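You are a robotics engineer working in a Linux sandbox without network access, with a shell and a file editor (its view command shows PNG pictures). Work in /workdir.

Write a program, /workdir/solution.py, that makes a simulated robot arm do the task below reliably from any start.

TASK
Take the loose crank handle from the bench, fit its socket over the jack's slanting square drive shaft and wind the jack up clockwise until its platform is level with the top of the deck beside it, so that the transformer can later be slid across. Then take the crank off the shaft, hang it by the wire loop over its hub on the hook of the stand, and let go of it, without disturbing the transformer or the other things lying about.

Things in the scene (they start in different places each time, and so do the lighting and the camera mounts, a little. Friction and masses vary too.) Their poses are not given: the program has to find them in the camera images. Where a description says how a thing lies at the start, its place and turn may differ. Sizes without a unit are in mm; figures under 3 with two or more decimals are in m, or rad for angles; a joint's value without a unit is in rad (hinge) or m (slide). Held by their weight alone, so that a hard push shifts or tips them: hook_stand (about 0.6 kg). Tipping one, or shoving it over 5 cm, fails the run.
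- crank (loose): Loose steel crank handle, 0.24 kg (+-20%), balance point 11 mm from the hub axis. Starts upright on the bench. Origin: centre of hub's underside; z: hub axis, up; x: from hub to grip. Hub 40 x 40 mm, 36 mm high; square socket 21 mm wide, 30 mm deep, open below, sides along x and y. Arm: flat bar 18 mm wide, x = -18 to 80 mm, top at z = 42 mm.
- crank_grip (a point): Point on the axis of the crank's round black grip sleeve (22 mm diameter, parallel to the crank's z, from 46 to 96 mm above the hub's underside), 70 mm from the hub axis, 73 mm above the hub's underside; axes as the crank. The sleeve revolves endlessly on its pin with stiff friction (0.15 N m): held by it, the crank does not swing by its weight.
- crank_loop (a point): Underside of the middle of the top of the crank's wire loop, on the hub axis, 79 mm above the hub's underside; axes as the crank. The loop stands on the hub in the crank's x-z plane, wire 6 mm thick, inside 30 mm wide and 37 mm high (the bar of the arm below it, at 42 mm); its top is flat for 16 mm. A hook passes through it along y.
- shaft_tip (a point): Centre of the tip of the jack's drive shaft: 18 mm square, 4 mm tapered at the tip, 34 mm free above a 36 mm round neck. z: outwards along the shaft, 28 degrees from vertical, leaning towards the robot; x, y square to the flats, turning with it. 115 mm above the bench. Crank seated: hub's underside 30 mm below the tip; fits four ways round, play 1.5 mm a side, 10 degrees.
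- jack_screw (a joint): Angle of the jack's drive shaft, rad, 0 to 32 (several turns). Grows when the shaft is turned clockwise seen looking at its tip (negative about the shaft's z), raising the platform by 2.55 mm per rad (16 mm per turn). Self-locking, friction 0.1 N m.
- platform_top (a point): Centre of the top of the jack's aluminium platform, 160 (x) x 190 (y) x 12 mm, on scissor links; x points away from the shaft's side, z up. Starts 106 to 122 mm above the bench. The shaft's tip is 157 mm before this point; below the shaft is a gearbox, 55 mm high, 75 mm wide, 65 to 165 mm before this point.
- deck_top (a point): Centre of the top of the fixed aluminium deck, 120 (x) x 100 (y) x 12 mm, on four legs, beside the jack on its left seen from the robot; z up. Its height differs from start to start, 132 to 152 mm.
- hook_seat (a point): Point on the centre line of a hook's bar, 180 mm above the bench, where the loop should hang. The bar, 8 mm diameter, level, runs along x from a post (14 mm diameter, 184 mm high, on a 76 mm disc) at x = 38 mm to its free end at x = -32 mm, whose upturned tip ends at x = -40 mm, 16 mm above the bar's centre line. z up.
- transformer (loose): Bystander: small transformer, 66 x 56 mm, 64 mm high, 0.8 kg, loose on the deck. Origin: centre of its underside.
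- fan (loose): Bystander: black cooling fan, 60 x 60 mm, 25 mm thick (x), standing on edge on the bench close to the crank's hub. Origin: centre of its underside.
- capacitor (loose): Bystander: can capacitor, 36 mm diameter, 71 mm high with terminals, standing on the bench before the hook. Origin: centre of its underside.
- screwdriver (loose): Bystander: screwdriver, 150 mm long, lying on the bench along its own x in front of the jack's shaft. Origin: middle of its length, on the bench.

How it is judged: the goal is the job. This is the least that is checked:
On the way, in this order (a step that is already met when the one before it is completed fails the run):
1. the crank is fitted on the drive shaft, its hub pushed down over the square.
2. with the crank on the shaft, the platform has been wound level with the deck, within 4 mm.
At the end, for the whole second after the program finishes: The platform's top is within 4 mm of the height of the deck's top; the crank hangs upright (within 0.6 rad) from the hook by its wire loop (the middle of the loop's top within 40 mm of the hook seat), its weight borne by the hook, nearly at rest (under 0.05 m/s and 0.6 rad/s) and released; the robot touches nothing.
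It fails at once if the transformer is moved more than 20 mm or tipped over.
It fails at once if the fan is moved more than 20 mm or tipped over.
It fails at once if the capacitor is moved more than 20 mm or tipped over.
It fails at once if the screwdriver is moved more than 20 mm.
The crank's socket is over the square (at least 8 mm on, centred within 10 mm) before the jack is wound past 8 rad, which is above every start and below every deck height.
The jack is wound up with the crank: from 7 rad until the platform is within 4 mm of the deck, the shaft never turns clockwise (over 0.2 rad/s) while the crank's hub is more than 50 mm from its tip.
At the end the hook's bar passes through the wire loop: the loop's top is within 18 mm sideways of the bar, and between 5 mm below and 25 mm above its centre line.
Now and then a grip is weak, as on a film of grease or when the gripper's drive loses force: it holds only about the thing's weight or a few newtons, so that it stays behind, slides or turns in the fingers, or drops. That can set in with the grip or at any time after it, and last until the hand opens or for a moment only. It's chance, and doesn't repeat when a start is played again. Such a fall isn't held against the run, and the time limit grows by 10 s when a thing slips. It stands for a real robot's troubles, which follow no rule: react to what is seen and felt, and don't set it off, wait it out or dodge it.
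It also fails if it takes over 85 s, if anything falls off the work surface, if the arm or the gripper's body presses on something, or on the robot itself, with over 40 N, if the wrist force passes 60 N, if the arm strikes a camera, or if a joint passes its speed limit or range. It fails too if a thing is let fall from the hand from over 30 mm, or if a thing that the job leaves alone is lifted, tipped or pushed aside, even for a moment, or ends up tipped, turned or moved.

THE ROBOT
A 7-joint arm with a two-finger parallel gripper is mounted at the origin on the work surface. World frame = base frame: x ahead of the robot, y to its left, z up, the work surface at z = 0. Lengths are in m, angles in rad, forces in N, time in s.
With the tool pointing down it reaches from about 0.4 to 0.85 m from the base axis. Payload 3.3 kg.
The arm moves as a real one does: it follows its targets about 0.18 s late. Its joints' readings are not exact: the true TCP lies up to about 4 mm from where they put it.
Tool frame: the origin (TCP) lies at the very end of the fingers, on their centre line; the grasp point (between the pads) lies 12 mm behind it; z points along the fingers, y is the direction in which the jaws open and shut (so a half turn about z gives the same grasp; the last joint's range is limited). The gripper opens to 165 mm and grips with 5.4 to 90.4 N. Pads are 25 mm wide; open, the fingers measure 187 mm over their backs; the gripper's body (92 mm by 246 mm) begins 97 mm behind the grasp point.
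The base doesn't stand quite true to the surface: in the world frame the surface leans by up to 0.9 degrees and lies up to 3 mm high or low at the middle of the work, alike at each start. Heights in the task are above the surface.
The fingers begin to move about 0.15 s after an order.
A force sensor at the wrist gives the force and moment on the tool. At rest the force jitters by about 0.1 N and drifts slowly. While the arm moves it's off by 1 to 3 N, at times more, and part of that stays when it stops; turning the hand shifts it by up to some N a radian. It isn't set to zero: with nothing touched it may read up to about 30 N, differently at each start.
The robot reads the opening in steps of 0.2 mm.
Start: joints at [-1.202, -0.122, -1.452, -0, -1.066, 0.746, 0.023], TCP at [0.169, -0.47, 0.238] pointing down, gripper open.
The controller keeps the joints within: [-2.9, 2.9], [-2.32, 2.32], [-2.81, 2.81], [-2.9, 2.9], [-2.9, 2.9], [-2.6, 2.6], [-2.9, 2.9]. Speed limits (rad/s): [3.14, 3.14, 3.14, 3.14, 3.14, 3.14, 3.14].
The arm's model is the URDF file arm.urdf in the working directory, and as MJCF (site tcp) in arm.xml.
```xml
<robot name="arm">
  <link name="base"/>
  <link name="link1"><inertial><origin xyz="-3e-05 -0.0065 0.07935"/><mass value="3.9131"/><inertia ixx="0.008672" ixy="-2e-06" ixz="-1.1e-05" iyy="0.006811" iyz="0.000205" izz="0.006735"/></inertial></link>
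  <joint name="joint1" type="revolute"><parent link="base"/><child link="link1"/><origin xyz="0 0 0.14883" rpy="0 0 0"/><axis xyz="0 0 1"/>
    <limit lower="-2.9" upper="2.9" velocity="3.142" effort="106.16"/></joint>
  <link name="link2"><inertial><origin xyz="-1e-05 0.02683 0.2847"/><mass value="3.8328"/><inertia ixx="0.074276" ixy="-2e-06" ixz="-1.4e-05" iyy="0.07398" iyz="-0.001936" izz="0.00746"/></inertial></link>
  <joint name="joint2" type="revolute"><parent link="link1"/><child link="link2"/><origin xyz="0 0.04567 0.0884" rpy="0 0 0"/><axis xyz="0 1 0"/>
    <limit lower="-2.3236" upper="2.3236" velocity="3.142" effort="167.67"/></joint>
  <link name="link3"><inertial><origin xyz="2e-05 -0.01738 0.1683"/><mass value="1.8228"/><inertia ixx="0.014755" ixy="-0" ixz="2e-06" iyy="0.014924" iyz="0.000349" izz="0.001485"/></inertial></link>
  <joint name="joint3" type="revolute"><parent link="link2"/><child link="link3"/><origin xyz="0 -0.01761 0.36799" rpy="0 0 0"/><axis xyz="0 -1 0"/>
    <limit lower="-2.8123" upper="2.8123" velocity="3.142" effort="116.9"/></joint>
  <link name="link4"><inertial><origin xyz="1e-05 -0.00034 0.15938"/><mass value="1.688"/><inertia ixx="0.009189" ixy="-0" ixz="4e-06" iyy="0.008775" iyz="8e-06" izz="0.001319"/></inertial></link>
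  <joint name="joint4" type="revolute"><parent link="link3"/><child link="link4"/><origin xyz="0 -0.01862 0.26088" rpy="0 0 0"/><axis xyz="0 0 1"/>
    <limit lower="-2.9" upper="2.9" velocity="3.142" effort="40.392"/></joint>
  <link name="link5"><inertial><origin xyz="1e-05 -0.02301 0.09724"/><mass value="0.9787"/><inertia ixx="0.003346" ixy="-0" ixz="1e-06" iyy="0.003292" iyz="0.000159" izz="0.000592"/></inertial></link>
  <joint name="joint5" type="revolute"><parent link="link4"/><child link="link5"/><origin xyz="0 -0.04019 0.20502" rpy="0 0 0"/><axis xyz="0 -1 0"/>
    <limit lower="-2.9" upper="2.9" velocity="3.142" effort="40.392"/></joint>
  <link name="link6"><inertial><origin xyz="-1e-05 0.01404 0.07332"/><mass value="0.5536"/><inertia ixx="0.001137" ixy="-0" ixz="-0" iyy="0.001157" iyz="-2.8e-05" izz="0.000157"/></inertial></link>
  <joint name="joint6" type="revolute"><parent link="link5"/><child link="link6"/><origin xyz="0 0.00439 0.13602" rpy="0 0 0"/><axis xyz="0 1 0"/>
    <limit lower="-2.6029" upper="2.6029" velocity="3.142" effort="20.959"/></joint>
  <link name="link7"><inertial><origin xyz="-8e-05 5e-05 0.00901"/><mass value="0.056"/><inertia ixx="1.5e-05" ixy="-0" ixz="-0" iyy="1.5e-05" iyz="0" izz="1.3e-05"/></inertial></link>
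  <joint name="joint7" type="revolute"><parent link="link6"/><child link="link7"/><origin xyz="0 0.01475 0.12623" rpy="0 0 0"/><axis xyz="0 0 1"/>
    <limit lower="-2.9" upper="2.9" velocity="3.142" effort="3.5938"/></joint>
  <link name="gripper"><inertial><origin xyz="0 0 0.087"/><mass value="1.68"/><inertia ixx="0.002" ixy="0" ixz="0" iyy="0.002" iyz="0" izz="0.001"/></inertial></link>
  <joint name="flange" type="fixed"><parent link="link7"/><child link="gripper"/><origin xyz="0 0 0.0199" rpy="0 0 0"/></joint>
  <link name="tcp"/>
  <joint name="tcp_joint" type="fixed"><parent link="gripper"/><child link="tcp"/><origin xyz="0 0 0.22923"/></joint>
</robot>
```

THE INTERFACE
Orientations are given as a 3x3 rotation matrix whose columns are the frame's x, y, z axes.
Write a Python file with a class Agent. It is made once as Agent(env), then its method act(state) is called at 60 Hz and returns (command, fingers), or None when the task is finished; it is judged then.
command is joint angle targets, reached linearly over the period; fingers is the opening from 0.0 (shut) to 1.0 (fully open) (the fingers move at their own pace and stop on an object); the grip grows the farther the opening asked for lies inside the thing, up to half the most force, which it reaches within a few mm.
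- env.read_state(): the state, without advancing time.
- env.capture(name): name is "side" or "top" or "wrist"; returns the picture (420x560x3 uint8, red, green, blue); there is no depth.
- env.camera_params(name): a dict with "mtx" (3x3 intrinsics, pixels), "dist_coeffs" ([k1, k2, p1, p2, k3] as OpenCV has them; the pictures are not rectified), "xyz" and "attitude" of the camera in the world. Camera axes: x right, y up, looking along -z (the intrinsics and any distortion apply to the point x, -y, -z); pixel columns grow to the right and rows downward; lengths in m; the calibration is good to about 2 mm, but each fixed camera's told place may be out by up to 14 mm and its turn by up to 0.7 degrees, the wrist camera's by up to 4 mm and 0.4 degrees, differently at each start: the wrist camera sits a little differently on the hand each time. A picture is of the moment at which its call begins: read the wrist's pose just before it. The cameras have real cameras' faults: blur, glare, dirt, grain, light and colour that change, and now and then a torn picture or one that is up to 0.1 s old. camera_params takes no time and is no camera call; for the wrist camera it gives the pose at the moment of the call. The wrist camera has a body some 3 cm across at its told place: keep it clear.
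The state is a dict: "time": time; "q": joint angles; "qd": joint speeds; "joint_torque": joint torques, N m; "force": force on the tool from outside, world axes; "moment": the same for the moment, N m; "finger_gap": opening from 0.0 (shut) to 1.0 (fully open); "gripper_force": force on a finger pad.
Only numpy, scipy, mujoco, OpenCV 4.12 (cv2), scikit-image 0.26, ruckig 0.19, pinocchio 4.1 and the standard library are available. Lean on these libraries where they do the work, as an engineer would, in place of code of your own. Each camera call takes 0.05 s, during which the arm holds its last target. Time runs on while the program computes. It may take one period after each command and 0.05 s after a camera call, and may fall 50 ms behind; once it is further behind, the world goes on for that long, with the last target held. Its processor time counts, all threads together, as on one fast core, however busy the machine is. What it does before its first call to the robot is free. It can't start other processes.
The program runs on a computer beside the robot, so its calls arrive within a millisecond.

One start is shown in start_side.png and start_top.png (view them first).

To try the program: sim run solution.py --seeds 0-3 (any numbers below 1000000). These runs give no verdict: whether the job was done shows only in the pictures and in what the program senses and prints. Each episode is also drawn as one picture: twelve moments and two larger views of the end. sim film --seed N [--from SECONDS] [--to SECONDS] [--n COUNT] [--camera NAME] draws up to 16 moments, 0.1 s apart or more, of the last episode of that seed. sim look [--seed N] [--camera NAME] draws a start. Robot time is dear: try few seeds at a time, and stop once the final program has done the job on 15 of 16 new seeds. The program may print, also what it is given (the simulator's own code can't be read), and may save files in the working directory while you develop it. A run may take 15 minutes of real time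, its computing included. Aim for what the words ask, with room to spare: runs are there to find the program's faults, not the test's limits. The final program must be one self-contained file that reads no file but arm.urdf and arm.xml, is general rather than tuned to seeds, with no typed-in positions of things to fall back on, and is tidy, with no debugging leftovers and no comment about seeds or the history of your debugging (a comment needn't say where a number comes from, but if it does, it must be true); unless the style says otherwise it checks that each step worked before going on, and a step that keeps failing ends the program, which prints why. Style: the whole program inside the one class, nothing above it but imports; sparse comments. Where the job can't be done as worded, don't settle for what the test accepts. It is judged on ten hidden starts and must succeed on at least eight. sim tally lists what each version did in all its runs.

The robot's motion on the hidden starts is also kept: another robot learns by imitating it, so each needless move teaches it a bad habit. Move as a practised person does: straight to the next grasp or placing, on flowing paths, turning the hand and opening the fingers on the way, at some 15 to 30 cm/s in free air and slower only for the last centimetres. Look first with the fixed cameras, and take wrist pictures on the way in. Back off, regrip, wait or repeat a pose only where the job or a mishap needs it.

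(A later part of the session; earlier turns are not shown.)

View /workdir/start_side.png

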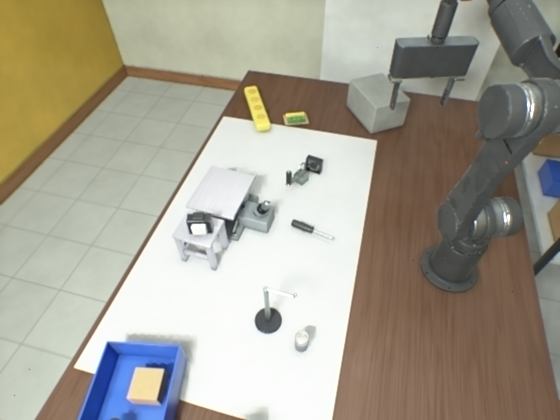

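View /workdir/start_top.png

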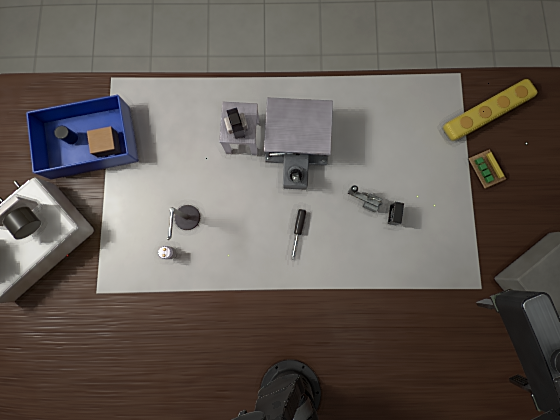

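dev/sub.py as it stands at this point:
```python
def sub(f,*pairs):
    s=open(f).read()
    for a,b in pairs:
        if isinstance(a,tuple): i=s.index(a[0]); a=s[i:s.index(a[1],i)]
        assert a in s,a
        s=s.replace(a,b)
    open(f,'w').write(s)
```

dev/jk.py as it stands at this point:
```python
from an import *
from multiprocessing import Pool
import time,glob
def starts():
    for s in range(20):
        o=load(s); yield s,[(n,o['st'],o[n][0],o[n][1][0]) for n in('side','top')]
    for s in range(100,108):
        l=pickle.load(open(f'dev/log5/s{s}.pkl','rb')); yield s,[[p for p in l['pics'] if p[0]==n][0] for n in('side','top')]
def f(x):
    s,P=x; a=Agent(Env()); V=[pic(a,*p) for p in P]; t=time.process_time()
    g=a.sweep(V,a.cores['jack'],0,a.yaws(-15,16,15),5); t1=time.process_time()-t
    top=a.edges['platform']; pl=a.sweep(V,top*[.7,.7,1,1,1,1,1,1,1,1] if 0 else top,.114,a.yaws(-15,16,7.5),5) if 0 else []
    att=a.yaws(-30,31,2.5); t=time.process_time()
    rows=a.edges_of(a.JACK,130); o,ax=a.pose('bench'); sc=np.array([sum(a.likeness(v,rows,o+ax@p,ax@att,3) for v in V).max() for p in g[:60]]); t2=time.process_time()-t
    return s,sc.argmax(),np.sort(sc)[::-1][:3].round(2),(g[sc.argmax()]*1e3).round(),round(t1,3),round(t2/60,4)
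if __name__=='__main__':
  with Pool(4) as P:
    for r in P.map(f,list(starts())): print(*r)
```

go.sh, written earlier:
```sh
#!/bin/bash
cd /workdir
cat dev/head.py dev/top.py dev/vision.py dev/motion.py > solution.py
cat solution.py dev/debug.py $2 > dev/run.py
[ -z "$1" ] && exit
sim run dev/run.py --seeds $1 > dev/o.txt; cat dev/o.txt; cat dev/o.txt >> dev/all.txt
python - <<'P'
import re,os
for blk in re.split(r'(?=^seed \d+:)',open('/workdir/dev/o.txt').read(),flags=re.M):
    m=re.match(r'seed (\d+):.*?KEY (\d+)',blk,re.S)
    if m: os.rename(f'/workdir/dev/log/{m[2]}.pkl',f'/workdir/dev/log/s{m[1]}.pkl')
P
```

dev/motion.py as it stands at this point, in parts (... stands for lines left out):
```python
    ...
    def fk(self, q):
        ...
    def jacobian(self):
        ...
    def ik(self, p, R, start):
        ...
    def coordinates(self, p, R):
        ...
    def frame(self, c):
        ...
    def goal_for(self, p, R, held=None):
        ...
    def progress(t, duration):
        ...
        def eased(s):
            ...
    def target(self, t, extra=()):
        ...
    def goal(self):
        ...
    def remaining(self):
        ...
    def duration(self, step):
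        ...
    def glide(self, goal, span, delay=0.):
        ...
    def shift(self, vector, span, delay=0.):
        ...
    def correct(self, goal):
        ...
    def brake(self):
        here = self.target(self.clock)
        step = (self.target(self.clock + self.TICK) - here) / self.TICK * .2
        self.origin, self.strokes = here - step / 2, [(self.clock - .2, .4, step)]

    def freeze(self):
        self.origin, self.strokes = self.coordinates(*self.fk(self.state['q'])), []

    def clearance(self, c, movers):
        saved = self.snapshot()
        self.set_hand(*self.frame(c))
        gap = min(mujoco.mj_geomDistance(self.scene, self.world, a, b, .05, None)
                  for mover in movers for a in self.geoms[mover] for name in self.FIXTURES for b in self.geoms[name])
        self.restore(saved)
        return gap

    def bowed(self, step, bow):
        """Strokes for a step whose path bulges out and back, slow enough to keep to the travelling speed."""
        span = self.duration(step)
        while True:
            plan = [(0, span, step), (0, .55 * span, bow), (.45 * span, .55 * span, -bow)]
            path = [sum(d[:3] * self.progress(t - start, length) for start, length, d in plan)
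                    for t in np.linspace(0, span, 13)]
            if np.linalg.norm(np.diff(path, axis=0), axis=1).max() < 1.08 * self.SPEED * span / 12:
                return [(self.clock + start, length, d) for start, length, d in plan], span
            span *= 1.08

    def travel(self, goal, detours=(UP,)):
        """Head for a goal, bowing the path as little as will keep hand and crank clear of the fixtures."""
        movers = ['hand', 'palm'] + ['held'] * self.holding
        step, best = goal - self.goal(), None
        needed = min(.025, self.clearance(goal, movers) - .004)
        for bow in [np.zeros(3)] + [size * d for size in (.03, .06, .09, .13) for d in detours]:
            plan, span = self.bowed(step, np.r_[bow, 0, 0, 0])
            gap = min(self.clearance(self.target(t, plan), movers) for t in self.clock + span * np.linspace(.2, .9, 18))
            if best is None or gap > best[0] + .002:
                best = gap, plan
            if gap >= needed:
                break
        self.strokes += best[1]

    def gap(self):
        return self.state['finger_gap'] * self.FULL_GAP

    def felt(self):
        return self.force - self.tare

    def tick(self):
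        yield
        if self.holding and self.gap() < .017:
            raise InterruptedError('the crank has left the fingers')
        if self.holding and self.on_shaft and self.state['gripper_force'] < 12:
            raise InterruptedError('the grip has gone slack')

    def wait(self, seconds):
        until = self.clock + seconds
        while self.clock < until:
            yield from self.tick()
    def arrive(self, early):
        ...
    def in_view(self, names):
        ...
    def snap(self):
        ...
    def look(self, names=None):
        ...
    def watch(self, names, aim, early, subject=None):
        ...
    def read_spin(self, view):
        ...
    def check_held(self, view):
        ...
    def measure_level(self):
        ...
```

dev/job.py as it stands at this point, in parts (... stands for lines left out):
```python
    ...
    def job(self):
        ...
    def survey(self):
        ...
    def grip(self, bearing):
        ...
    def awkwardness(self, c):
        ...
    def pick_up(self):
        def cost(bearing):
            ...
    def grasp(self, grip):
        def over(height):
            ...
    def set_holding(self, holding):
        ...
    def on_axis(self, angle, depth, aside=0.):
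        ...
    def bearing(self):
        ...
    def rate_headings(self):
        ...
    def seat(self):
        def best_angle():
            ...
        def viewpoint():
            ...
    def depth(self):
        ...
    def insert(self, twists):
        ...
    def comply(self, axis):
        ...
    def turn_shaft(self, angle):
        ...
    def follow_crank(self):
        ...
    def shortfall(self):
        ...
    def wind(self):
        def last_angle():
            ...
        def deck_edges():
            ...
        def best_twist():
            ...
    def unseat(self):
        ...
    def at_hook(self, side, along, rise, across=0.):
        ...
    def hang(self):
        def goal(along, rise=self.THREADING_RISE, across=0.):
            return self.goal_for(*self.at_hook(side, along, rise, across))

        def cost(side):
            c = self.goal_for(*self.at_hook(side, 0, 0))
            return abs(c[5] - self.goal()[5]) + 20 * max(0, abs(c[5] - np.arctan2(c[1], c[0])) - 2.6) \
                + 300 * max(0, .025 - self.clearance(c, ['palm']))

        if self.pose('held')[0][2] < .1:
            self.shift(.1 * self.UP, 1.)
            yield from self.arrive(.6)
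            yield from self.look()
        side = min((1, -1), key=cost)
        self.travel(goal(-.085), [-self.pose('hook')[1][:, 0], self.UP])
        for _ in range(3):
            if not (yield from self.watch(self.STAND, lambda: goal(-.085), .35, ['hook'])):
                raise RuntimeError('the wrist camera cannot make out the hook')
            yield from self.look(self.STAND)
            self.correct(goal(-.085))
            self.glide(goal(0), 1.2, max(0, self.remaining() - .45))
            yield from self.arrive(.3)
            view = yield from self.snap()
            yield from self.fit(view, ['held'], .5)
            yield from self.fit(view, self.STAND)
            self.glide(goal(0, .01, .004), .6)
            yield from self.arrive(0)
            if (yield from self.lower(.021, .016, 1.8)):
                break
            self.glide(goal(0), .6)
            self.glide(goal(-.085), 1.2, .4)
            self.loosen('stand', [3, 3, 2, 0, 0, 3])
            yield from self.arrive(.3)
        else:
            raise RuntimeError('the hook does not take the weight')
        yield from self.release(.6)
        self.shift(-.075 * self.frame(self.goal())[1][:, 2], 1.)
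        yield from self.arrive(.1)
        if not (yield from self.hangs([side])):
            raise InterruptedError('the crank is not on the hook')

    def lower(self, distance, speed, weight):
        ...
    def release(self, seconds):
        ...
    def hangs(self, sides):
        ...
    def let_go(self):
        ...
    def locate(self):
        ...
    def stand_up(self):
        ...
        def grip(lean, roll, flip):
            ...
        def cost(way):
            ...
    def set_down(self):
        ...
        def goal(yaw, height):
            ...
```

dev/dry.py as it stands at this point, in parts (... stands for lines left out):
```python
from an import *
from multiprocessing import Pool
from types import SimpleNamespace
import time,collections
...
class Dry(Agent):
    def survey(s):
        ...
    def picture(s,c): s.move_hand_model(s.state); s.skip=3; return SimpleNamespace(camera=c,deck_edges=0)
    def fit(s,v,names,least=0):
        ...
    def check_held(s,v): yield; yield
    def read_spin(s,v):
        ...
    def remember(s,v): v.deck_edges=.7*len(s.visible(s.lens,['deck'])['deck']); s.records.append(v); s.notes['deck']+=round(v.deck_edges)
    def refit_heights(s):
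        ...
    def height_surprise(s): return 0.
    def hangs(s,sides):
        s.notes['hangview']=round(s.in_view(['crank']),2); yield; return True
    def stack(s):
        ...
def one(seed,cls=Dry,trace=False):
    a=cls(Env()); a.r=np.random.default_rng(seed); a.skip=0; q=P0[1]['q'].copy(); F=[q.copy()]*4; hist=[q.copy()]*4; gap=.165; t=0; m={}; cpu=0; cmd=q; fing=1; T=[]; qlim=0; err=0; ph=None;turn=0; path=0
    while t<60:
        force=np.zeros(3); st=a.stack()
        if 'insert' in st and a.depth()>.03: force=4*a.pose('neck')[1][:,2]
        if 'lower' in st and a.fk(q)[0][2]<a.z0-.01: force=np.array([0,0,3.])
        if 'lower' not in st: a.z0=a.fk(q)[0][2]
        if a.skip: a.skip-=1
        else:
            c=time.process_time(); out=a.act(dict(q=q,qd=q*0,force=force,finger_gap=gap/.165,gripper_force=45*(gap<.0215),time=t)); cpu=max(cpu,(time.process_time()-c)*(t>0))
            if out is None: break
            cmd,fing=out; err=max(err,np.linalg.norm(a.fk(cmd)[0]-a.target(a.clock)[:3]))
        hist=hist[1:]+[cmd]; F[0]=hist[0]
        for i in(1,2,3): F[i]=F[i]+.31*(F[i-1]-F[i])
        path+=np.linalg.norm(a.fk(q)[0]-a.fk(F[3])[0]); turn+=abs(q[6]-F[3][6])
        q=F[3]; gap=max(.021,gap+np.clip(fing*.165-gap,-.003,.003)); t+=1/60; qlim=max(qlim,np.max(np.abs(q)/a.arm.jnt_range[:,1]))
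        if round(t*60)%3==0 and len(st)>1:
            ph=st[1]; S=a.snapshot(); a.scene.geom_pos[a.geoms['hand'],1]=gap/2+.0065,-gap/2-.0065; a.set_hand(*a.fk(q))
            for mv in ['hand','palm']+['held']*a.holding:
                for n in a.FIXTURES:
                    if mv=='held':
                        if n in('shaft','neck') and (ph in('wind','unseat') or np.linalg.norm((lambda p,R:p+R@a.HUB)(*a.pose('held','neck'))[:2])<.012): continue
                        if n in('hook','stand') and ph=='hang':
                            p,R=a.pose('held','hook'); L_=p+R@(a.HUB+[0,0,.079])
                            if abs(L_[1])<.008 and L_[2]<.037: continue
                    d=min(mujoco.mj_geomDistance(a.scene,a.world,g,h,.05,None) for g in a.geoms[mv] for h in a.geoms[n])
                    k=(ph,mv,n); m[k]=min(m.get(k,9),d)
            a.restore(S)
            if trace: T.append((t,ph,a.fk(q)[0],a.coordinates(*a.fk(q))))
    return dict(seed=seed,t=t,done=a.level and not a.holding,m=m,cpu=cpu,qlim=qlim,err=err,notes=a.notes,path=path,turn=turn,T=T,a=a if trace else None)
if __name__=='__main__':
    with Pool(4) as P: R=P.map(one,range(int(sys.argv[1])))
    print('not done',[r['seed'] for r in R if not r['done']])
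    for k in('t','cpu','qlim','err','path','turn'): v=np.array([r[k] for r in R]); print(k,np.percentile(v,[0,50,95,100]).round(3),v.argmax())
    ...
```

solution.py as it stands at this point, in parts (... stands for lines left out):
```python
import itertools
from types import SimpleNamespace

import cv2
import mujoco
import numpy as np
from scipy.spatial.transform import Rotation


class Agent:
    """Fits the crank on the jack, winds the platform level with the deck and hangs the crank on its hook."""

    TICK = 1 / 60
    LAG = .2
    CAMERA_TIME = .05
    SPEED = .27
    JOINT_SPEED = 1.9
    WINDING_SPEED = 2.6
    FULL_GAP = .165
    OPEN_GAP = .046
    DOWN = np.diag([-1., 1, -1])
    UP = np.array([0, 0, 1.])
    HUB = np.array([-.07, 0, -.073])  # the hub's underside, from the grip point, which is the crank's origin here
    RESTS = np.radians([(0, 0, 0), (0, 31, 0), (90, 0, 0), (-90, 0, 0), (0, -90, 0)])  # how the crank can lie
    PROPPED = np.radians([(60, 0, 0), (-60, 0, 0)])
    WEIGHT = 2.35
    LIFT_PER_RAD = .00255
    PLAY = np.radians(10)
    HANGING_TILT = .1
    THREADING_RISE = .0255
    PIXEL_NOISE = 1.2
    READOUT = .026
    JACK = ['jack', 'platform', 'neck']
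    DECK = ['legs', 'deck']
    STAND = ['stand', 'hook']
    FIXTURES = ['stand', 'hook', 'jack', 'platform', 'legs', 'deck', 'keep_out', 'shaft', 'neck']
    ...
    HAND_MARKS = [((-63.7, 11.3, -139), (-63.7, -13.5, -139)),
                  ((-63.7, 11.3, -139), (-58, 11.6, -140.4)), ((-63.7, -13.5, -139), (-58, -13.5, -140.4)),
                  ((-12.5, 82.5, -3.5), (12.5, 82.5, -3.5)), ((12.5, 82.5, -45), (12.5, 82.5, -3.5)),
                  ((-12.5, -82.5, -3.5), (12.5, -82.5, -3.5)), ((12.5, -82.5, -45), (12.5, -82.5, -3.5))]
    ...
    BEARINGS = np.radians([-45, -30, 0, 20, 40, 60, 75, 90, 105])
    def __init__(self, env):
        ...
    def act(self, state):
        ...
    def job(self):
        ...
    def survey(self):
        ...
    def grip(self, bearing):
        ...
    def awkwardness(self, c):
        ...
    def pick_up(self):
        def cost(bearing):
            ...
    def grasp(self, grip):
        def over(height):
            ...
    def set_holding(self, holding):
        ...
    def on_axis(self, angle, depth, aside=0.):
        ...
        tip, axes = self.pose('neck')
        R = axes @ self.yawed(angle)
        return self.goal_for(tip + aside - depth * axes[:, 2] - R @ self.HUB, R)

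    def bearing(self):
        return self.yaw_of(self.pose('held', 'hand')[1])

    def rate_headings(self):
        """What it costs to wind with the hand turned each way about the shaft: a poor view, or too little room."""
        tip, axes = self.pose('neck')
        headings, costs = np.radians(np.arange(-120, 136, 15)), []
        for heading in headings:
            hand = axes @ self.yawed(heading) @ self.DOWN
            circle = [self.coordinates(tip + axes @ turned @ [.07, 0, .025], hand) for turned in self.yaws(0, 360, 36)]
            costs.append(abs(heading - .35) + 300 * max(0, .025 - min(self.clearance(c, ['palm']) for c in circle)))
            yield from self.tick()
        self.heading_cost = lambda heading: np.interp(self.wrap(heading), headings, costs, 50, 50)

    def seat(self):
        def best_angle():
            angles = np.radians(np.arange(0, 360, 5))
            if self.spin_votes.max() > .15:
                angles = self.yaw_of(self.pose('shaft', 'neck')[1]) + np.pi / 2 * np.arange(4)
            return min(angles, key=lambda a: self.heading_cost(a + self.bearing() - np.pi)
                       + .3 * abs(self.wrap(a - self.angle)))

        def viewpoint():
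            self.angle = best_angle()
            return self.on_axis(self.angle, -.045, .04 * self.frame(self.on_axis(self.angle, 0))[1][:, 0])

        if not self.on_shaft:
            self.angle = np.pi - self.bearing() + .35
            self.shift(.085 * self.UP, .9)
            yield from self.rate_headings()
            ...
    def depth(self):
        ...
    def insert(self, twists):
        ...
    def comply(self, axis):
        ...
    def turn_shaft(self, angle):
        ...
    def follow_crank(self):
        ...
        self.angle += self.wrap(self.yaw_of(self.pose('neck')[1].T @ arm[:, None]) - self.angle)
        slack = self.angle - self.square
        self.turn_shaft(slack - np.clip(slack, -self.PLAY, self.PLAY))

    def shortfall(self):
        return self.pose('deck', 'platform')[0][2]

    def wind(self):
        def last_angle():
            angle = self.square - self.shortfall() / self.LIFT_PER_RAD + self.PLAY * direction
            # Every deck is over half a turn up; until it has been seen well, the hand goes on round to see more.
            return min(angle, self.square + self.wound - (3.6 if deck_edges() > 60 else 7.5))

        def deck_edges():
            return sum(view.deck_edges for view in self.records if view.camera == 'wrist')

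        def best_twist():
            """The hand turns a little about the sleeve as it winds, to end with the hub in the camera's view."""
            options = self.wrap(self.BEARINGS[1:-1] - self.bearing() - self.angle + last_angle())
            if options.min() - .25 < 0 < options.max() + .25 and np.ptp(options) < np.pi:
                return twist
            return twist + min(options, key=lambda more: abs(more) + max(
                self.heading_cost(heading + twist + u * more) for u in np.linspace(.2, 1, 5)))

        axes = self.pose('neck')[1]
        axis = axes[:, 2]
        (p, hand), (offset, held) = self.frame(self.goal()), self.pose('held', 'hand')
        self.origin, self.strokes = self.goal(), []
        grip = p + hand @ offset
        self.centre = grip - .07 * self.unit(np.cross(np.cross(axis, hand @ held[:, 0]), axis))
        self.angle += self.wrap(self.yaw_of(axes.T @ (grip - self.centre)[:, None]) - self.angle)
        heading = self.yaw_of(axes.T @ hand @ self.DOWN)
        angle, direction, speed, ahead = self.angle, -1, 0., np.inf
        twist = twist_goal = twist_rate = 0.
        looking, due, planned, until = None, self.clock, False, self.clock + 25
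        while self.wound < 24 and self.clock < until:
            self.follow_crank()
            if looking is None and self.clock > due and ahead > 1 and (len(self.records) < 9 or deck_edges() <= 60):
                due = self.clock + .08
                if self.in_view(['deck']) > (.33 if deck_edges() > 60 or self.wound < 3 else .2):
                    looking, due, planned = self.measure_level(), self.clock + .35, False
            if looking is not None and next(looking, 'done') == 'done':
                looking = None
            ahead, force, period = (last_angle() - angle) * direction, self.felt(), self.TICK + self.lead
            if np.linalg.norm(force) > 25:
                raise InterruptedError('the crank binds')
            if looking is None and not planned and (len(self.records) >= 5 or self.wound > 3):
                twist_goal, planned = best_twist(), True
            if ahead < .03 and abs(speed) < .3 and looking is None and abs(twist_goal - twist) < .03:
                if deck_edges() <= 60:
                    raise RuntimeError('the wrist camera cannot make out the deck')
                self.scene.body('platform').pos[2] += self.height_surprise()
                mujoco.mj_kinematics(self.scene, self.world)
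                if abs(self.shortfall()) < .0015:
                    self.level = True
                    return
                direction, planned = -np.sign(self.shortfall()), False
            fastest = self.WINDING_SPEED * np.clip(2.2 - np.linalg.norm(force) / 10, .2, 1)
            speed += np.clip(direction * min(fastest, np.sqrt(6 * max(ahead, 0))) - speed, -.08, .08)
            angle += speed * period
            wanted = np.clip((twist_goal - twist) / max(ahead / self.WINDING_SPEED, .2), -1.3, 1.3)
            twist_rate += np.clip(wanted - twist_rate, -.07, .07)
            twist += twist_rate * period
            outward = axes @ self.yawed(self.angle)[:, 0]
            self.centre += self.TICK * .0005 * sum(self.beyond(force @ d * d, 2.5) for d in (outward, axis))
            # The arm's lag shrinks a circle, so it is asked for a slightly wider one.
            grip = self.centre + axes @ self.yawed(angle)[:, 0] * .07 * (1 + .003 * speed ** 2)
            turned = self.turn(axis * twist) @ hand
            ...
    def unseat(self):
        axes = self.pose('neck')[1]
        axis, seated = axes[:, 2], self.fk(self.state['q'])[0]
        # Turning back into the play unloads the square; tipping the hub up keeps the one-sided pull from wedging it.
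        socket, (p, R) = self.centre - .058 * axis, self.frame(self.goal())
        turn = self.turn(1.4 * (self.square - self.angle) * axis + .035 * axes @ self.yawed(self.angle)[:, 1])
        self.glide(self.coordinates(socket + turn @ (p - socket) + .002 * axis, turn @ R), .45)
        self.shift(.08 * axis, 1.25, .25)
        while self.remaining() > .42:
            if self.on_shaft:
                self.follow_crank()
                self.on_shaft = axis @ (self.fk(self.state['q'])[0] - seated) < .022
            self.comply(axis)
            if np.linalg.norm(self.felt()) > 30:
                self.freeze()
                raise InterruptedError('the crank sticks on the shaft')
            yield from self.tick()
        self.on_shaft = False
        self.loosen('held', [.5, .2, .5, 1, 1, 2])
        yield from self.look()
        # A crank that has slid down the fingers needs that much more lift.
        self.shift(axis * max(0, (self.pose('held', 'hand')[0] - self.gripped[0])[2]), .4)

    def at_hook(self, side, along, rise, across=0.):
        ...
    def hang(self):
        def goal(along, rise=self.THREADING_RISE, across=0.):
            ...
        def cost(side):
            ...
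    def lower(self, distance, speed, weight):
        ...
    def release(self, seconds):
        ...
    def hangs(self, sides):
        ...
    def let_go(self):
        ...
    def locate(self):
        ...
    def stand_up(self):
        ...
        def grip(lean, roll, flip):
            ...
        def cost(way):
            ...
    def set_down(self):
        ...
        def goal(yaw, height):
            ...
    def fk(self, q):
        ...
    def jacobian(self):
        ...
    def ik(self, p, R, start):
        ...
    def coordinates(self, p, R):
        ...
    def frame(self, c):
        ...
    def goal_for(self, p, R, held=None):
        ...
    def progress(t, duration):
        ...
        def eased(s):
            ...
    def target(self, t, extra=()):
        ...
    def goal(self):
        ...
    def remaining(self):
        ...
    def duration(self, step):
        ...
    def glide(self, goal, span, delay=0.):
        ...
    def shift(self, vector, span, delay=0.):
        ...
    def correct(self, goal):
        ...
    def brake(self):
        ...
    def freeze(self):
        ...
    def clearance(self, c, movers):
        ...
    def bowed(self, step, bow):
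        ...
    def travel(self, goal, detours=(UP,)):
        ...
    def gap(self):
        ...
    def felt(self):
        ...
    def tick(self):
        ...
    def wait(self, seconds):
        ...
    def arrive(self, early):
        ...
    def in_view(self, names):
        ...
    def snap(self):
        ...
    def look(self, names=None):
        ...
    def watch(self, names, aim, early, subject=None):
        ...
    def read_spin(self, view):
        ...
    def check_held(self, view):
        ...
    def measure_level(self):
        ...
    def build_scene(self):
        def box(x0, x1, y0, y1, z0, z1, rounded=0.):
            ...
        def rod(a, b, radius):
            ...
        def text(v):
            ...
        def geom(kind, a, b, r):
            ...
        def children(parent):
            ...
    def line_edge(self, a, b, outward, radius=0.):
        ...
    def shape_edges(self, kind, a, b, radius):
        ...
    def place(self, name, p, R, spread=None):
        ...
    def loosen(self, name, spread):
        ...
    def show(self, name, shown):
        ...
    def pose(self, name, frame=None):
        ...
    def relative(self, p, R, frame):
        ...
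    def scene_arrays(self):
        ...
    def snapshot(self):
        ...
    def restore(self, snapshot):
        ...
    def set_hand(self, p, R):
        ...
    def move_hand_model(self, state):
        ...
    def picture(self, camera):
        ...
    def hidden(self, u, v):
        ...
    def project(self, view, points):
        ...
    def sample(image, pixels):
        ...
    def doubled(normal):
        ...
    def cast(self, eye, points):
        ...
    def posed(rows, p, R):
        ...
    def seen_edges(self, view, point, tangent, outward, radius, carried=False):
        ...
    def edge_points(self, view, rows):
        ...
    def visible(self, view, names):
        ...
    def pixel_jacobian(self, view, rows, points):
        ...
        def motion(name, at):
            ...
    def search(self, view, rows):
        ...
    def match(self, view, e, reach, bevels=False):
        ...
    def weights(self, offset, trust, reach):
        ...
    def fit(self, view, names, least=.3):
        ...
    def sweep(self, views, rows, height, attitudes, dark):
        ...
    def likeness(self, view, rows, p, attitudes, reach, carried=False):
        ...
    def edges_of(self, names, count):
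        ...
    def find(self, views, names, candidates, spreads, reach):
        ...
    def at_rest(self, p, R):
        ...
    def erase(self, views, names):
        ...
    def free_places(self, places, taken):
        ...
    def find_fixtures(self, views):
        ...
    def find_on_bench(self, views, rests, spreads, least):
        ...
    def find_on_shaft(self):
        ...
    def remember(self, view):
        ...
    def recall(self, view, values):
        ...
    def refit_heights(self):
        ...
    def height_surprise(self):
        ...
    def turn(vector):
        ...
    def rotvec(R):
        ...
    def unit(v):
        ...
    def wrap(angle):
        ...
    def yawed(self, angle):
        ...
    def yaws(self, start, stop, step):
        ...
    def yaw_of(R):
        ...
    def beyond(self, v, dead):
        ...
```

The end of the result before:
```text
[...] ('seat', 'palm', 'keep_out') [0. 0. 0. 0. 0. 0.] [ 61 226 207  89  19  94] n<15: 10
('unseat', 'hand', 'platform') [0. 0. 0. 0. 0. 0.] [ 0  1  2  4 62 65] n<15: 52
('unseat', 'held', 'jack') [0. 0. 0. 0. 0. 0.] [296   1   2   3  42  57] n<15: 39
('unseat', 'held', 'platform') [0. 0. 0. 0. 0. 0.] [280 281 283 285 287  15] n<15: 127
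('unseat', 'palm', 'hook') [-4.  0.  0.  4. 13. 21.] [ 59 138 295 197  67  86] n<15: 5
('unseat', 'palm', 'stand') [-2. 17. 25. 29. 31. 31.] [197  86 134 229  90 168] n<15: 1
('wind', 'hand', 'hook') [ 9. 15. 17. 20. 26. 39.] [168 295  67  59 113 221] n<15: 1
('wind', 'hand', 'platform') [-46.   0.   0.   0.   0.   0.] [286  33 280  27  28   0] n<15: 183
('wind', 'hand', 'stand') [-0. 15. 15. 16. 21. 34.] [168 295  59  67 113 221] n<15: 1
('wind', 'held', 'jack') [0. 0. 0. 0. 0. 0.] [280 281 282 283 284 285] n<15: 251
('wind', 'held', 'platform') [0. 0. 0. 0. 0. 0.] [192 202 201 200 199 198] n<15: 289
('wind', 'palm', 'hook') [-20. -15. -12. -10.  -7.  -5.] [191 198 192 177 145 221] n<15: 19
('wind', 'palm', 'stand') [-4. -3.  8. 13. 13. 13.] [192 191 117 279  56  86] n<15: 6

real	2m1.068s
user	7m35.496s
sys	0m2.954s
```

```bash
cd /workdir/dev && cat > gd.py <<'E'
from dry import *
print(mujoco.__version__)
a=one(0,trace=True)['a']; r=np.random.default_rng(0)
def sdf(g,P):
    L=(P-a.world.geom_xpos[g])@a.world.geom_xmat[g].reshape(3,3); s=a.scene.geom_size[g]
    q=np.abs(L)-s if a.scene.geom_type[g]==6 else np.c_[np.hypot(L[:,0],L[:,1])-s[0],np.abs(L[:,2])-s[1]]
    return np.linalg.norm(np.maximum(q,0),axis=1)+np.minimum(q.max(1),0)
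def pts(g):
    s=a.scene.geom_size[g]; u=r.uniform(-1,1,(1500,3))
    if a.scene.geom_type[g]==6: u=np.clip(u*2.5,-1,1)*s
    else: u=np.c_[a.unit(u[:,:2])*s[0],np.clip(u[:,2]*1.5,-1,1)*s[1]]
    return u@a.world.geom_xmat[g].reshape(3,3).T+a.world.geom_xpos[g]
C=[a.coordinates(a.pose('neck')[0]+r.normal(size=3)*.05+[0,0,.06],a.pose('neck')[1]@a.yawed(r.uniform(-1,1))@a.DOWN) for _ in range(60)]
for name,fl,tol,it in (('native',0,1e-6,35),('tol1e-4',0,1e-4,50),('tol1e-9',0,1e-9,200),('legacy',1,1e-6,50)):
    a.scene.opt.disableflags=int(mujoco.mjtDisableBit.mjDSBL_NATIVECCD)*fl; a.scene.opt.ccd_tolerance=tol; a.scene.opt.ccd_iterations=it; bad=collections.Counter(); n=collections.Counter()
    for c in C:
        a.set_hand(*a.frame(c))
        for g in a.geoms['hand']+a.geoms['palm']+a.geoms['held']:
            for h in [h for f in a.FIXTURES for h in a.geoms[f]]:
                if np.linalg.norm(a.world.geom_xpos[g]-a.world.geom_xpos[h])>a.scene.geom_rbound[g]+a.scene.geom_rbound[h]+.05: continue
                d=mujoco.mj_geomDistance(a.scene,a.world,g,h,.05,None); t=min(.05,sdf(g,pts(h)).min(),sdf(h,pts(g)).min()); k=(int(a.scene.geom_type[g]),int(a.scene.geom_type[h])); n[k]+=1
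                if t>.003 and abs(d-t)>.006: bad[k,'low' if d<t else 'high']+=1
    print(name,dict(bad),dict(n))
E
OPENBLAS_NUM_THREADS=1 python gd.py
```

```text
3.10.0
native {((6, 6), 'low'): 4} {(6, 6): 627, (6, 5): 331, (5, 6): 322, (5, 5): 120}
tol1e-4 {((6, 6), 'low'): 4} {(6, 6): 627, (6, 5): 331, (5, 6): 322, (5, 5): 120}
tol1e-9 {((6, 6), 'low'): 4, ((6, 5), 'low'): 2} {(6, 6): 627, (6, 5): 331, (5, 6): 322, (5, 5): 120}
legacy {((6, 5), 'low'): 19, ((5, 6), 'low'): 15, ((6, 6), 'high'): 5, ((6, 6), 'low'): 10} {(6, 6): 627, (6, 5): 331, (5, 6): 322, (5, 5): 120}
```

```bash
cd /workdir/dev && cat > gd2.py <<'E'
exec(open('gd.py').read().split("C=[a.coord")[0])
C=[a.coordinates(a.pose('neck')[0]+r.normal(size=3)*.05+[0,0,.06],a.pose('neck')[1]@a.yawed(r.uniform(-1,1))@a.DOWN) for _ in range(500)]
C+=[np.r_[a.pose('neck')[0]+r.normal(size=3)*.08+[0,0,.03],0,0,r.uniform(-1,1)] for _ in range(500)]
G=lambda g,h,m=.05:mujoco.mj_geomDistance(a.scene,a.world,g,h,m,None); bad=collections.Counter()
for c in C:
    a.set_hand(*a.frame(c))
    for g in a.geoms['hand']+a.geoms['palm']+a.geoms['held']:
        for h in [h for f in a.FIXTURES for h in a.geoms[f]]:
            d=G(g,h)
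            if d<.002:
                t=min(.05,sdf(g,pts(h)).min(),sdf(h,pts(g)).min())
                if t>.008:
                    k=(int(a.scene.geom_type[g]),int(a.scene.geom_type[h])); bad[k,'all']+=1; bad[k,'swap']+=G(h,g)<.002; bad[k,'far']+=G(g,h,1.)<.002;  bad[k,'zero']+=d==0
print(dict(bad))
E
OPENBLAS_NUM_THREADS=1 python gd2.py
```

```text
3.10.0
{((6, 6), 'all'): 94, ((6, 6), 'swap'): 94, ((6, 6), 'far'): 94, ((6, 6), 'zero'): 94}
```

```bash
cd /workdir/dev && python - <<'E'
from sub import sub
sub('motion.py',
(("    def clearance(self","    def gap(self"),'''    def clearance(self, c, movers):
        saved = self.snapshot()
        self.set_hand(*self.frame(c))
        # An exact zero is no answer: MuJoCo now and then gives it for boxes that are far apart.
        gap = min(mujoco.mj_geomDistance(self.scene, self.world, a, b, .05, None) or .05
                  for mover in movers for a in self.geoms[mover] for name in self.FIXTURES for b in self.geoms[name])
        self.restore(saved)
        return gap

    def bowed(self, step, bow, peak):
        """Strokes for a step whose path bulges out and back, slow enough to keep to the travelling speed."""
        span = self.duration(step)
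        while True:
            plan = [(0, span, step), (0, (peak + .05) * span, bow), ((peak - .05) * span, (1.05 - peak) * span, -bow)]
            path = [sum(d[:3] * self.progress(t - start, length) for start, length, d in plan)
                    for t in np.linspace(0, span, 13)]
            speed = np.linalg.norm(np.diff(path, axis=0), axis=1).max() * 12 / span
            if speed < 1.08 * self.SPEED:
                return [(self.clock + start, length, d) for start, length, d in plan], span
            span *= max(1.05, np.sqrt(speed / self.SPEED))

    def travel(self, goal, detours=(UP,)):
        """Head for a goal, bowing the path as little as will keep hand and crank clear of the fixtures."""
        movers = ['hand', 'palm'] + ['held'] * self.holding
        step, best = goal - self.goal(), (-np.inf, None)
        needed = min(.025, self.clearance(goal, movers) - .004, self.clearance(self.goal(), movers) - .004)
        moments = list(np.linspace(.1, .95, 24))
        bows = itertools.product((.03, .06, .09, .13, .18), detours, (.5, .65, .35))
        for size, direction, peak in [(0, self.UP, .5), *bows]:
            plan, span = self.bowed(step, np.r_[size * direction, 0, 0, 0], peak)
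            gap = np.inf
            for u in list(moments):
                gap = min(gap, self.clearance(self.target(self.clock + u * span, plan), movers))
                if gap < min(best[0] + .003, needed):
                    moments.insert(0, moments.pop(moments.index(u)))
                    break
            else:
                best = gap, plan
                if gap >= needed:
                    break
        if best[0] < min(.008, needed):
            raise RuntimeError('there is no clear path for the hand')
        self.strokes += best[1]

'''))
sub('job.py',("self.travel(goal(-.085), [-self.pose('hook')[1][:, 0], self.UP])","away = -self.pose('hook')[1][:, 0]\n        self.travel(goal(-.085), [away, self.unit(away + self.UP), self.UP])"))
sub('dry.py',("g,h,.05,None) for","g,h,.05,None) or .05 for"))
E
./go.sh; time OPENBLAS_NUM_THREADS=1 python dry.py 300
```

```text
not done []
t [17.55  21.775 24.152 25.383] 199
cpu [0.006 0.035 0.082 0.136] 98
qlim [0.744 0.799 0.892 0.985] 79
err [0.    0.    0.    0.002] 204
path [1.887 2.618 3.107 3.496] 199
turn [ 2.892  6.256  9.124 11.031] 117
deck [100.   112.94 170.8  258.  ] 257
hangview [0.51 0.52 0.53 0.55] 295
min crank [0.24 0.29 0.36 0.51] 282
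min held [0.38 0.4  0.42 0.49] 276
min jack [0.15 0.16 0.19 0.22] 240
min stand [0.05 0.37 0.63 0.86] 108
spin [1. 2. 2. 3.] 11
('pick_up', 'palm', 'deck') [21. 22. 23. 27. 27. 27.] [123  19  68 286 183  34] n<15: 0
('pick_up', 'palm', 'keep_out') [10. 20. 21. 22. 22. 23.] [109  71 226 222  89  68] n<15: 1
('seat', 'hand', 'hook') [ 1. 17. 36. 41. 50. 50.] [ 67  59  22 274 280 281] n<15: 1
('seat', 'hand', 'stand') [13. 16. 29. 33. 50. 50.] [ 59  67  22 274 280 281] n<15: 1
('seat', 'held', 'hook') [ 0. 17. 34. 49. 50. 50.] [ 67  59  22 274 280 281] n<15: 1
('seat', 'held', 'jack') [19. 19. 19. 19. 19. 19.] [  7 110 265  30 200 240] n<15: 0
('seat', 'held', 'shaft') [-44.  26.  28.  28.  28.  30.] [195  89 202 238 173 279] n<15: 1
('seat', 'held', 'stand') [10. 23. 25. 39. 48. 50.] [ 59  67  22 274 168 280] n<15: 1
('seat', 'palm', 'deck') [21. 22. 23. 26. 27. 27.] [123  19  68 286 183  34] n<15: 0
('seat', 'palm', 'hook') [16. 17. 24. 27. 31. 35.] [ 67 225 253 258 112 168] n<15: 0
('seat', 'palm', 'keep_out') [10. 20. 21. 22. 22. 23.] [109  71 226 222  89  68] n<15: 1
('unseat', 'held', 'jack') [21. 21. 21. 21. 21. 21.] [205 223 207  67 282 250] n<15: 0
('unseat', 'held', 'platform') [11. 11. 11. 11. 11. 12.] [113  62 216   0 194 157] n<15: 19
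('unseat', 'palm', 'hook') [-4.  0.  0.  4. 13. 21.] [ 59 138 295 197  67  86] n<15: 5
('unseat', 'palm', 'stand') [-2. 17. 25. 29. 31. 31.] [197  86 134 229  90 168] n<15: 1
('wind', 'hand', 'hook') [ 9. 15. 17. 20. 26. 39.] [168 295  67  59 113 221] n<15: 1
('wind', 'hand', 'platform') [-46.  29.  29.  29.  30.  30.] [286 113 158 216 164 194] n<15: 1
('wind', 'hand', 'stand') [-0. 15. 15. 16. 21. 34.] [168 295  59  67 113 221] n<15: 1
('wind', 'held', 'jack') [20. 20. 20. 20. 20. 20.] [  7 110 265  30 200 240] n<15: 0
('wind', 'held', 'platform') [11. 12. 12. 12. 12. 12.] [113 158 216  62   0 194] n<15: 29
('wind', 'palm', 'hook') [-20. -15. -12. -10.  -7.  -5.] [191 198 192 177 145 221] n<15: 19
('wind', 'palm', 'stand') [-4. -3.  8. 13. 13. 13.] [192 191 117 279  56  86] n<15: 6

real	1m48.022s
user	6m53.866s
sys	0m2.677s
```

```bash
cd /workdir/dev && cat > dr2.py <<'E'
from dry import *
import jk
def rel(a): p,R=a.pose('stand','jack'); return (p[:2]*1e3).round()+[42,0],round(np.degrees(a.yaw_of(R))),round(np.linalg.norm((a.pose('stand')[0]-a.pose('neck')[0])[:2])*1e3)
def real(x):
    s,P=x; a=Agent(Env()); V=[pic(a,*p) for p in P]; run(a.find_fixtures(V)); run(a.find_on_bench(V,a.RESTS[:1],[[4,4,.5,.3,.3,4]],.42)); return s,rel(a),(a.pose('crank','jack')[0][:2]*1e3).round()+[42,0]
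def f(s):
    r=one(s,trace=True); a=r['a']; H=np.radians(np.arange(-120,136,15)); ax=a.pose('neck')[1]
    hd=[round(np.degrees(a.yaw_of(ax.T@a.frame(c)[1]@a.DOWN))) for t,ph,p,c in r['T'] if ph=='wind']
    return s,rel(a),'heading',hd[0],hd[-1],'bearing0',round(np.degrees(a.yaw_of(a.gripped[1]))),{k:round(v*1e3) for k,v in r['m'].items() if v<.015 and k[2] in('hook','stand')},'\n   ',a.heading_cost(H).round(1)
if __name__=='__main__':
  with Pool(4) as P:
    if len(sys.argv)<2:
        for r in sorted(P.map(real,list(jk.starts())),key=lambda r:r[1][2])[:12]: print(*r)
    print('   ',np.arange(-120,136,15))
    for r in P.map(f,list(map(int,sys.argv[1:])) or [191,198,192,177,145,221,59,138,295,197,67,168,117]): print(*r)
E
OPENBLAS_NUM_THREADS=1 python dr2.py
```

```text
8 (array([  8., 122.]), -11, 123) [ -77. -269.]
12 (array([-111.,  148.]), -5, 186) [  88. -407.]
1 (array([-111., -192.]), -18, 222) [ 16. 188.]
102 (array([-108., -197.]), 8, 224) [-51. 424.]
11 (array([  19., -232.]), 26, 232) [-93. 215.]
14 (array([-141., -187.]), 12, 234) [-15. 320.]
2 (array([ -22., -239.]), 13, 239) [-62. 318.]
19 (array([-62., 234.]), 5, 242) [  34. -227.]
103 (array([-118., -226.]), 12, 254) [-49. 155.]
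101 (array([-132.,  221.]), -3, 257) [ -66. -179.]
9 (array([-102.,  244.]), -15, 265) [-192. -237.]
106 (array([-129., -234.]), 5, 267) [-65. 289.]
    [-120 -105  -90  -75  -60  -45  -30  -15    0   15   30   45   60   75   90  105  120  135]
191 (array([-154.,  110.]), 12, 190) heading -42 -107 bearing0 75 {('wind', 'palm', 'stand'): -3, ('wind', 'palm', 'hook'): -20} 
    [18.1 17.1 14.1  5.9  1.4  1.1  1.4  5.2  9.4 10.9 13.2 16.6 16.4 15.9 13.4  5.8  4.2  6.7]
198 (array([-89., 142.]), 16, 167) heading -27 87 bearing0 105 {('wind', 'palm', 'hook'): -15} 
    [14.4 14.2  8.2  1.9  1.4  1.1  1.8  5.1  9.8 12.1 12.1 12.4 12.7 12.9  7.5  5.4  5.9  6.2]
192 (array([-175.,  133.]), 23, 220) heading -44 116 bearing0 105 {('wind', 'palm', 'stand'): -4, ('wind', 'palm', 'hook'): -12} 
    [15.4 13.4  7.6  1.7  1.4  1.1  0.9  0.6  6.2 11.2 11.5 11.7 13.6 12.2  6.9  1.5  3.1  3.4]
177 (array([ -80., -161.]), -22, 180) heading 14 -29 bearing0 105 {('wind', 'palm', 'hook'): -10} 
    [ 5.1  4.6  5.  11.2 11.9 11.6 11.3 11.1 10.8  4.6  0.2  0.4  0.7  1.   4.3 11.1 12.2 12.5]
145 (array([ -73., -163.]), -18, 178) heading 15 -86 bearing0 105 {('wind', 'palm', 'hook'): -7} 
    [ 4.1  3.5  3.4  8.8 11.  10.7 10.5 10.2 10.   5.2  0.2  0.4  0.7  1.   2.1  8.7 11.4 11.6]
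221 (array([ -92., -126.]), -18, 156) heading 29 114 bearing0 75 {('wind', 'palm', 'hook'): -5} 
    [ 7.   7.8 13.9 14.1 13.8 13.5 13.3 13.  11.1  5.2  2.6  0.5  1.   6.5 13.2 13.9 14.1 14.4]
59 (array([-61., 116.]), 6, 131) heading -33 -33 bearing0 75 {('seat', 'hand', 'stand'): 13, ('seat', 'held', 'stand'): 10, ('wind', 'palm', 'hook'): 9, ('unseat', 'palm', 'hook'): -4} 
    [10.8 10.5 10.3  7.4  3.8  3.6  6.2  9.   8.7  8.4  8.5  8.8  9.1  9.3  9.6  7.2  4.2  4.5]
138 (array([-77., 137.]), -7, 157) heading -25 -25 bearing0 105 {('unseat', 'palm', 'hook'): 0} 
    [13.   7.5  1.9  1.7  1.4  1.1  1.2  4.2 10.4 10.6 10.7 11.  11.2  6.3  1.2  2.6  3.5  3.5]
295 (array([ -70., -115.]), -31, 134) heading 22 45 bearing0 75 {('wind', 'palm', 'hook'): -3, ('unseat', 'palm', 'hook'): 0} 
    [10.8 10.5 10.3 10.   9.7  9.5  9.2  8.9  8.7  8.4  8.5  8.8  9.   9.3  9.6  9.8 10.1 10.3]
197 (array([-176.,  149.]), 7, 230) heading -6 -6 bearing0 105 {('unseat', 'palm', 'stand'): -2, ('unseat', 'palm', 'hook'): 4} 
    [10.1 10.   1.9  1.7  1.4  1.1  0.9  0.6  3.6 10.3  9.4  9.9  8.4  8.8  1.2  1.5  1.7  2. ]
67 (array([ -28., -119.]), -12, 122) heading 42 92 bearing0 -45 {('seat', 'hand', 'hook'): 1, ('seat', 'held', 'hook'): 0, ('wind', 'palm', 'hook'): 13, ('unseat', 'palm', 'hook'): 13} 
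    [5.9 5.7 5.5 5.2 4.9 4.7 4.4 4.2 3.9 3.6 3.7 4.  4.1 4.5 4.8 5.  5.3 5.6]
168 (array([-96., -89.]), 7, 131) heading 4 4 bearing0 75 {('wind', 'hand', 'stand'): 0, ('wind', 'hand', 'hook'): 9, ('wind', 'palm', 'hook'): -2} 
    [ 8.   9.3 15.2 15.  14.7 14.5 14.2 13.9  9.3  5.8  4.3  3.6  4.3  8.  14.5 14.8 15.1 15.3]
117 (array([-131., -135.]), 12, 188) heading 96 -44 bearing0 105 {('wind', 'palm', 'stand'): 8, ('wind', 'palm', 'hook'): 4} 
    [ 2.4  2.2  3.6  9.3 10.9 11.5 10.8 11.6  7.5  4.5  0.9  0.4  0.7  1.   2.9  9.2 11.2 12.4]
```

```bash
cd /workdir/dev && python - <<'E'
from sub import sub
sub('head.py',("from scipy.spatial","from scipy.interpolate import RegularGridInterpolator\nfrom scipy.spatial"))
sub('job.py',
(("    def rate_headings(self)","        def viewpoint()"),'''    def rate_room(self):
        """Tabulate how cramped the hand is at each angle round the shaft, for each heading it may have."""
        tip, axes = self.pose('neck')
        headings, angles, costs = np.radians(np.arange(-135, 136, 15)), np.radians(np.arange(0, 361, 30)), []
        for heading in headings:
            hand = axes @ self.yawed(heading) @ self.DOWN
            circle = [self.coordinates(tip + axes @ self.yawed(a) @ [.07, 0, .025], hand) for a in angles]
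            costs.append([self.awkwardness(c) for c in circle])
            yield from self.tick()
        table = RegularGridInterpolator((headings, angles), costs, bounds_error=False, fill_value=50)
        self.crowding = lambda heading, angle: table((heading, np.mod(angle, 2 * np.pi)))

    def seat(self):
        def best_angle():
            angles = np.radians(np.arange(0, 360, 5))
            if self.spin_votes.max() > .15:
                angles = self.yaw_of(self.pose('shaft', 'neck')[1]) + np.pi / 2 * np.arange(4)
            headings = self.wrap(angles + self.bearing() - np.pi)
            first_turn = self.crowding(headings[:, None], angles[:, None] - np.linspace(0, 6, 13))
            costs = np.abs(headings - .35) + .3 * np.abs(self.wrap(angles - self.angle))
            return angles[np.argmin(costs + (first_turn * np.geomspace(2, .15, 13)).max(1))]

'''),
("self.rate_headings()","self.rate_room()"),
("    def wind(self):",'''    def plan_headings(self, heading, first, last, aim):
        """The hand's headings over the rest of the winding, by dynamic programming: steady, clear of things and,
        if it is to aim, ending with the hub in the camera's view. The last one may be reached at a standstill."""
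        headings, turns = heading + np.radians(3) * np.arange(-60, 61), np.arange(-5, 6)
        angles = np.linspace(first, last, int(2 * abs(last - first)) + 2)
        bearings = self.wrap(self.bearing() + self.angle - last + headings - heading - .5)
        back = np.copysign(1.4 * self.PLAY, first - last)
        cost = aim * 8 * np.clip(np.abs(bearings) - 1.15, 0, .7) + 3 * self.crowding(headings + back, last + back)
        crowding = self.crowding(headings, angles[:, None])
        stages = [(row, .02 * turns ** 2) for row in crowding[1:]] + [(crowding[-1] / 3, .1 * np.abs(turns))] * 8
        choices, path = [], [len(headings) // 2]
        for row, effort in stages[::-1]:
            options = np.lib.stride_tricks.sliding_window_view(np.pad(cost + row, 5, constant_values=1e6), 11) + effort
            choices.append(turns[options.argmin(1)])
            cost = options.min(1)
        for choice in choices[::-1]:
            path.append(path[-1] + choice[path[-1]])
        return angles, headings[path[:len(angles)]], headings[path[-1]]

    def wind(self):'''),
(("        def best_twist()","        axes = self.pose('neck')[1]\n        axis = axes[:, 2]"),""),
("""        heading = self.yaw_of(axes.T @ hand @ self.DOWN)
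""","""        heading = first_heading = self.yaw_of(axes.T @ hand @ self.DOWN)
"""),
("""        angle, direction, speed, ahead = self.angle, -1, 0., np.inf
        twist = twist_goal = twist_rate = 0.
""","""        angle, direction, speed, twist_rate, ahead = self.angle, -1, 0., 0., np.inf
"""),
("""                    looking, due, planned = self.measure_level(), self.clock + .35, False
            if looking is not None and next(looking, 'done') == 'done':
                looking = None
""","""                    looking, due = self.measure_level(), self.clock + .35
            if looking is not None and next(looking, 'done') == 'done':
                looking, planned = None, False
"""),
("""            if looking is None and not planned and (len(self.records) >= 5 or self.wound > 3):
                twist_goal, planned = best_twist(), True
            if ahead < .03 and abs(speed) < .3 and looking is None and abs(twist_goal - twist) < .03:
""","""            if not planned:
                aim = deck_edges() > 120 or deck_edges() > 60 and (self.wound > 3 or ahead < 3)
                (angles, headings, last_heading), planned = self.plan_headings(heading, angle, last_angle(), aim), True
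            if ahead < .03 and abs(speed) < .3 and looking is None and abs(last_heading - heading) < .03:
"""),
("""            wanted = np.clip((twist_goal - twist) / max(ahead / self.WINDING_SPEED, .2), -1.3, 1.3)
            twist_rate += np.clip(wanted - twist_rate, -.07, .07)
            twist += twist_rate * period
""","""            wanted = np.interp(direction * angle + .5, direction * angles, headings, right=last_heading)
            twist_rate += np.clip(np.clip(5 * (wanted - heading), -1.3, 1.3) - twist_rate, -.09, .09)
            heading += twist_rate * period
"""),
("self.turn(axis * twist) @ hand","self.turn(axis * (heading - first_heading)) @ hand"),
("aim = deck_edges() > 120 or deck_edges() > 60 and (self.wound > 3 or ahead < 3)","aim = deck_edges() > 60"),
("""            return abs(c[5] - self.goal()[5]) + 20 * max(0, abs(c[5] - np.arctan2(c[1], c[0])) - 2.6) \\
                + 300 * max(0, .025 - self.clearance(c, ['palm']))""","""            return abs(c[5] - self.goal()[5]) + self.awkwardness(c)"""))
sub('debug.py',("rate_headings","rate_room"))
sub('dry.py',("        s.notes['hangview']=","        s.notes['final bearing']=-round(abs(np.degrees(s.wrap(s.bearing()-.5)))); s.notes['hangview']="),
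("qlim=max(qlim,np.max(np.abs(q)/a.arm.jnt_range[:,1]))","u=np.abs(q)/a.arm.jnt_range[:,1]; qlim=max(qlim,u.max()); a.notes['minus q%d'%(u.argmax()+1)]=min(a.notes['minus q%d'%(u.argmax()+1)],-u.max())"),
("    for k in('t','cpu'","    print('hidden hub',[r['seed'] for r in R if r['notes']['final bearing']<-85])\n    for k in('t','cpu'"))
sub('dr2.py',("a.heading_cost(H).round(1)","a.crowding(H,np.linspace(0,6.28,24)[:,None]).max(0).round(1)"))
E
./go.sh; awk 'length>120{print FILENAME":"FNR": "length": "$0}' ../solution.py; time OPENBLAS_NUM_THREADS=1 python dry.py 300
```

```text
not done []
hidden hub [295]
t [17.533 21.717 24.053 25.333] 199
cpu [0.005 0.029 0.078 0.136] 98
qlim [0.744 0.799 0.903 0.955] 200
err [0.    0.    0.    0.001] 34
path [1.887 2.612 3.094 3.494] 199
turn [ 2.811  6.284  8.787 10.07 ] 116
deck [ 80.   112.94 158.9  258.5 ] 229
final bearing [-97.   -71.02 -64.   -61.  ] 295
hangview [0.31 0.52 0.54 0.55] 295
min crank [0.24 0.29 0.36 0.51] 282
min held [0.35 0.4  0.43 0.49] 295
min jack [0.15 0.17 0.19 0.22] 240
min stand [0.09 0.12 0.63 0.86] 34
minus q3 [-0.85 -0.83 -0.83 -0.79] 297
minus q5 [-0.39 -0.38  0.    0.  ] 12
minus q7 [-0.95 -0.93 -0.84 -0.63] 200
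spin [1. 2. 2. 3.] 127
('pick_up', 'palm', 'deck') [21. 22. 23. 27. 27. 27.] [123  19  68 286 183  34] n<15: 0
('pick_up', 'palm', 'keep_out') [10. 20. 21. 22. 22. 23.] [109  71 226 222  89  68] n<15: 1
('seat', 'hand', 'hook') [17. 36. 41. 50. 50. 50.] [ 59  22 274 280 281 282] n<15: 0
('seat', 'hand', 'stand') [13. 29. 33. 50. 50. 50.] [ 59  22 274 280 281 282] n<15: 1
('seat', 'held', 'hook') [17. 34. 49. 50. 50. 50.] [ 59  22 274 280 281 282] n<15: 0
('seat', 'held', 'jack') [19. 19. 19. 19. 19. 19.] [288 223  72  30 118 159] n<15: 0
('seat', 'held', 'stand') [10. 25. 39. 50. 50. 50.] [ 59  22 274 280 281 282] n<15: 1
('seat', 'palm', 'deck') [21. 22. 23. 26. 27. 27.] [123  19  68 286 183  34] n<15: 0
('seat', 'palm', 'keep_out') [10. 20. 21. 22. 22. 23.] [109  71 226 222  89  68] n<15: 1
('unseat', 'hand', 'stand') [20. 35. 45. 46. 50. 50.] [295  59  67 249 281 282] n<15: 0
('unseat', 'held', 'jack') [21. 21. 21. 21. 21. 21.] [137 223 262 207  80 142] n<15: 0
('unseat', 'held', 'platform') [11. 11. 11. 11. 12. 12.] [113  62 216   0 194 157] n<15: 18
('unseat', 'palm', 'hook') [12. 13. 24. 24. 26. 32.] [ 67  59 249 113 295 134] n<15: 2
('wind', 'hand', 'hook') [19. 21. 22. 24. 30. 43.] [295  67 168  59 113 221] n<15: 0
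('wind', 'hand', 'stand') [13. 17. 18. 19. 26. 38.] [168 295  67  59 113 221] n<15: 1
('wind', 'held', 'jack') [20. 20. 20. 20. 20. 20.] [223 288  72  30 118 159] n<15: 0
('wind', 'held', 'platform') [-50. -50. -49. -44.  11.  12.] [ 87  30 132 191 113 216] n<15: 33
('wind', 'palm', 'hook') [-3. 13. 14. 15. 22. 23.] [295  67 168  59 140 162] n<15: 4

real	1m46.487s
user	6m19.785s
sys	0m3.148s
```

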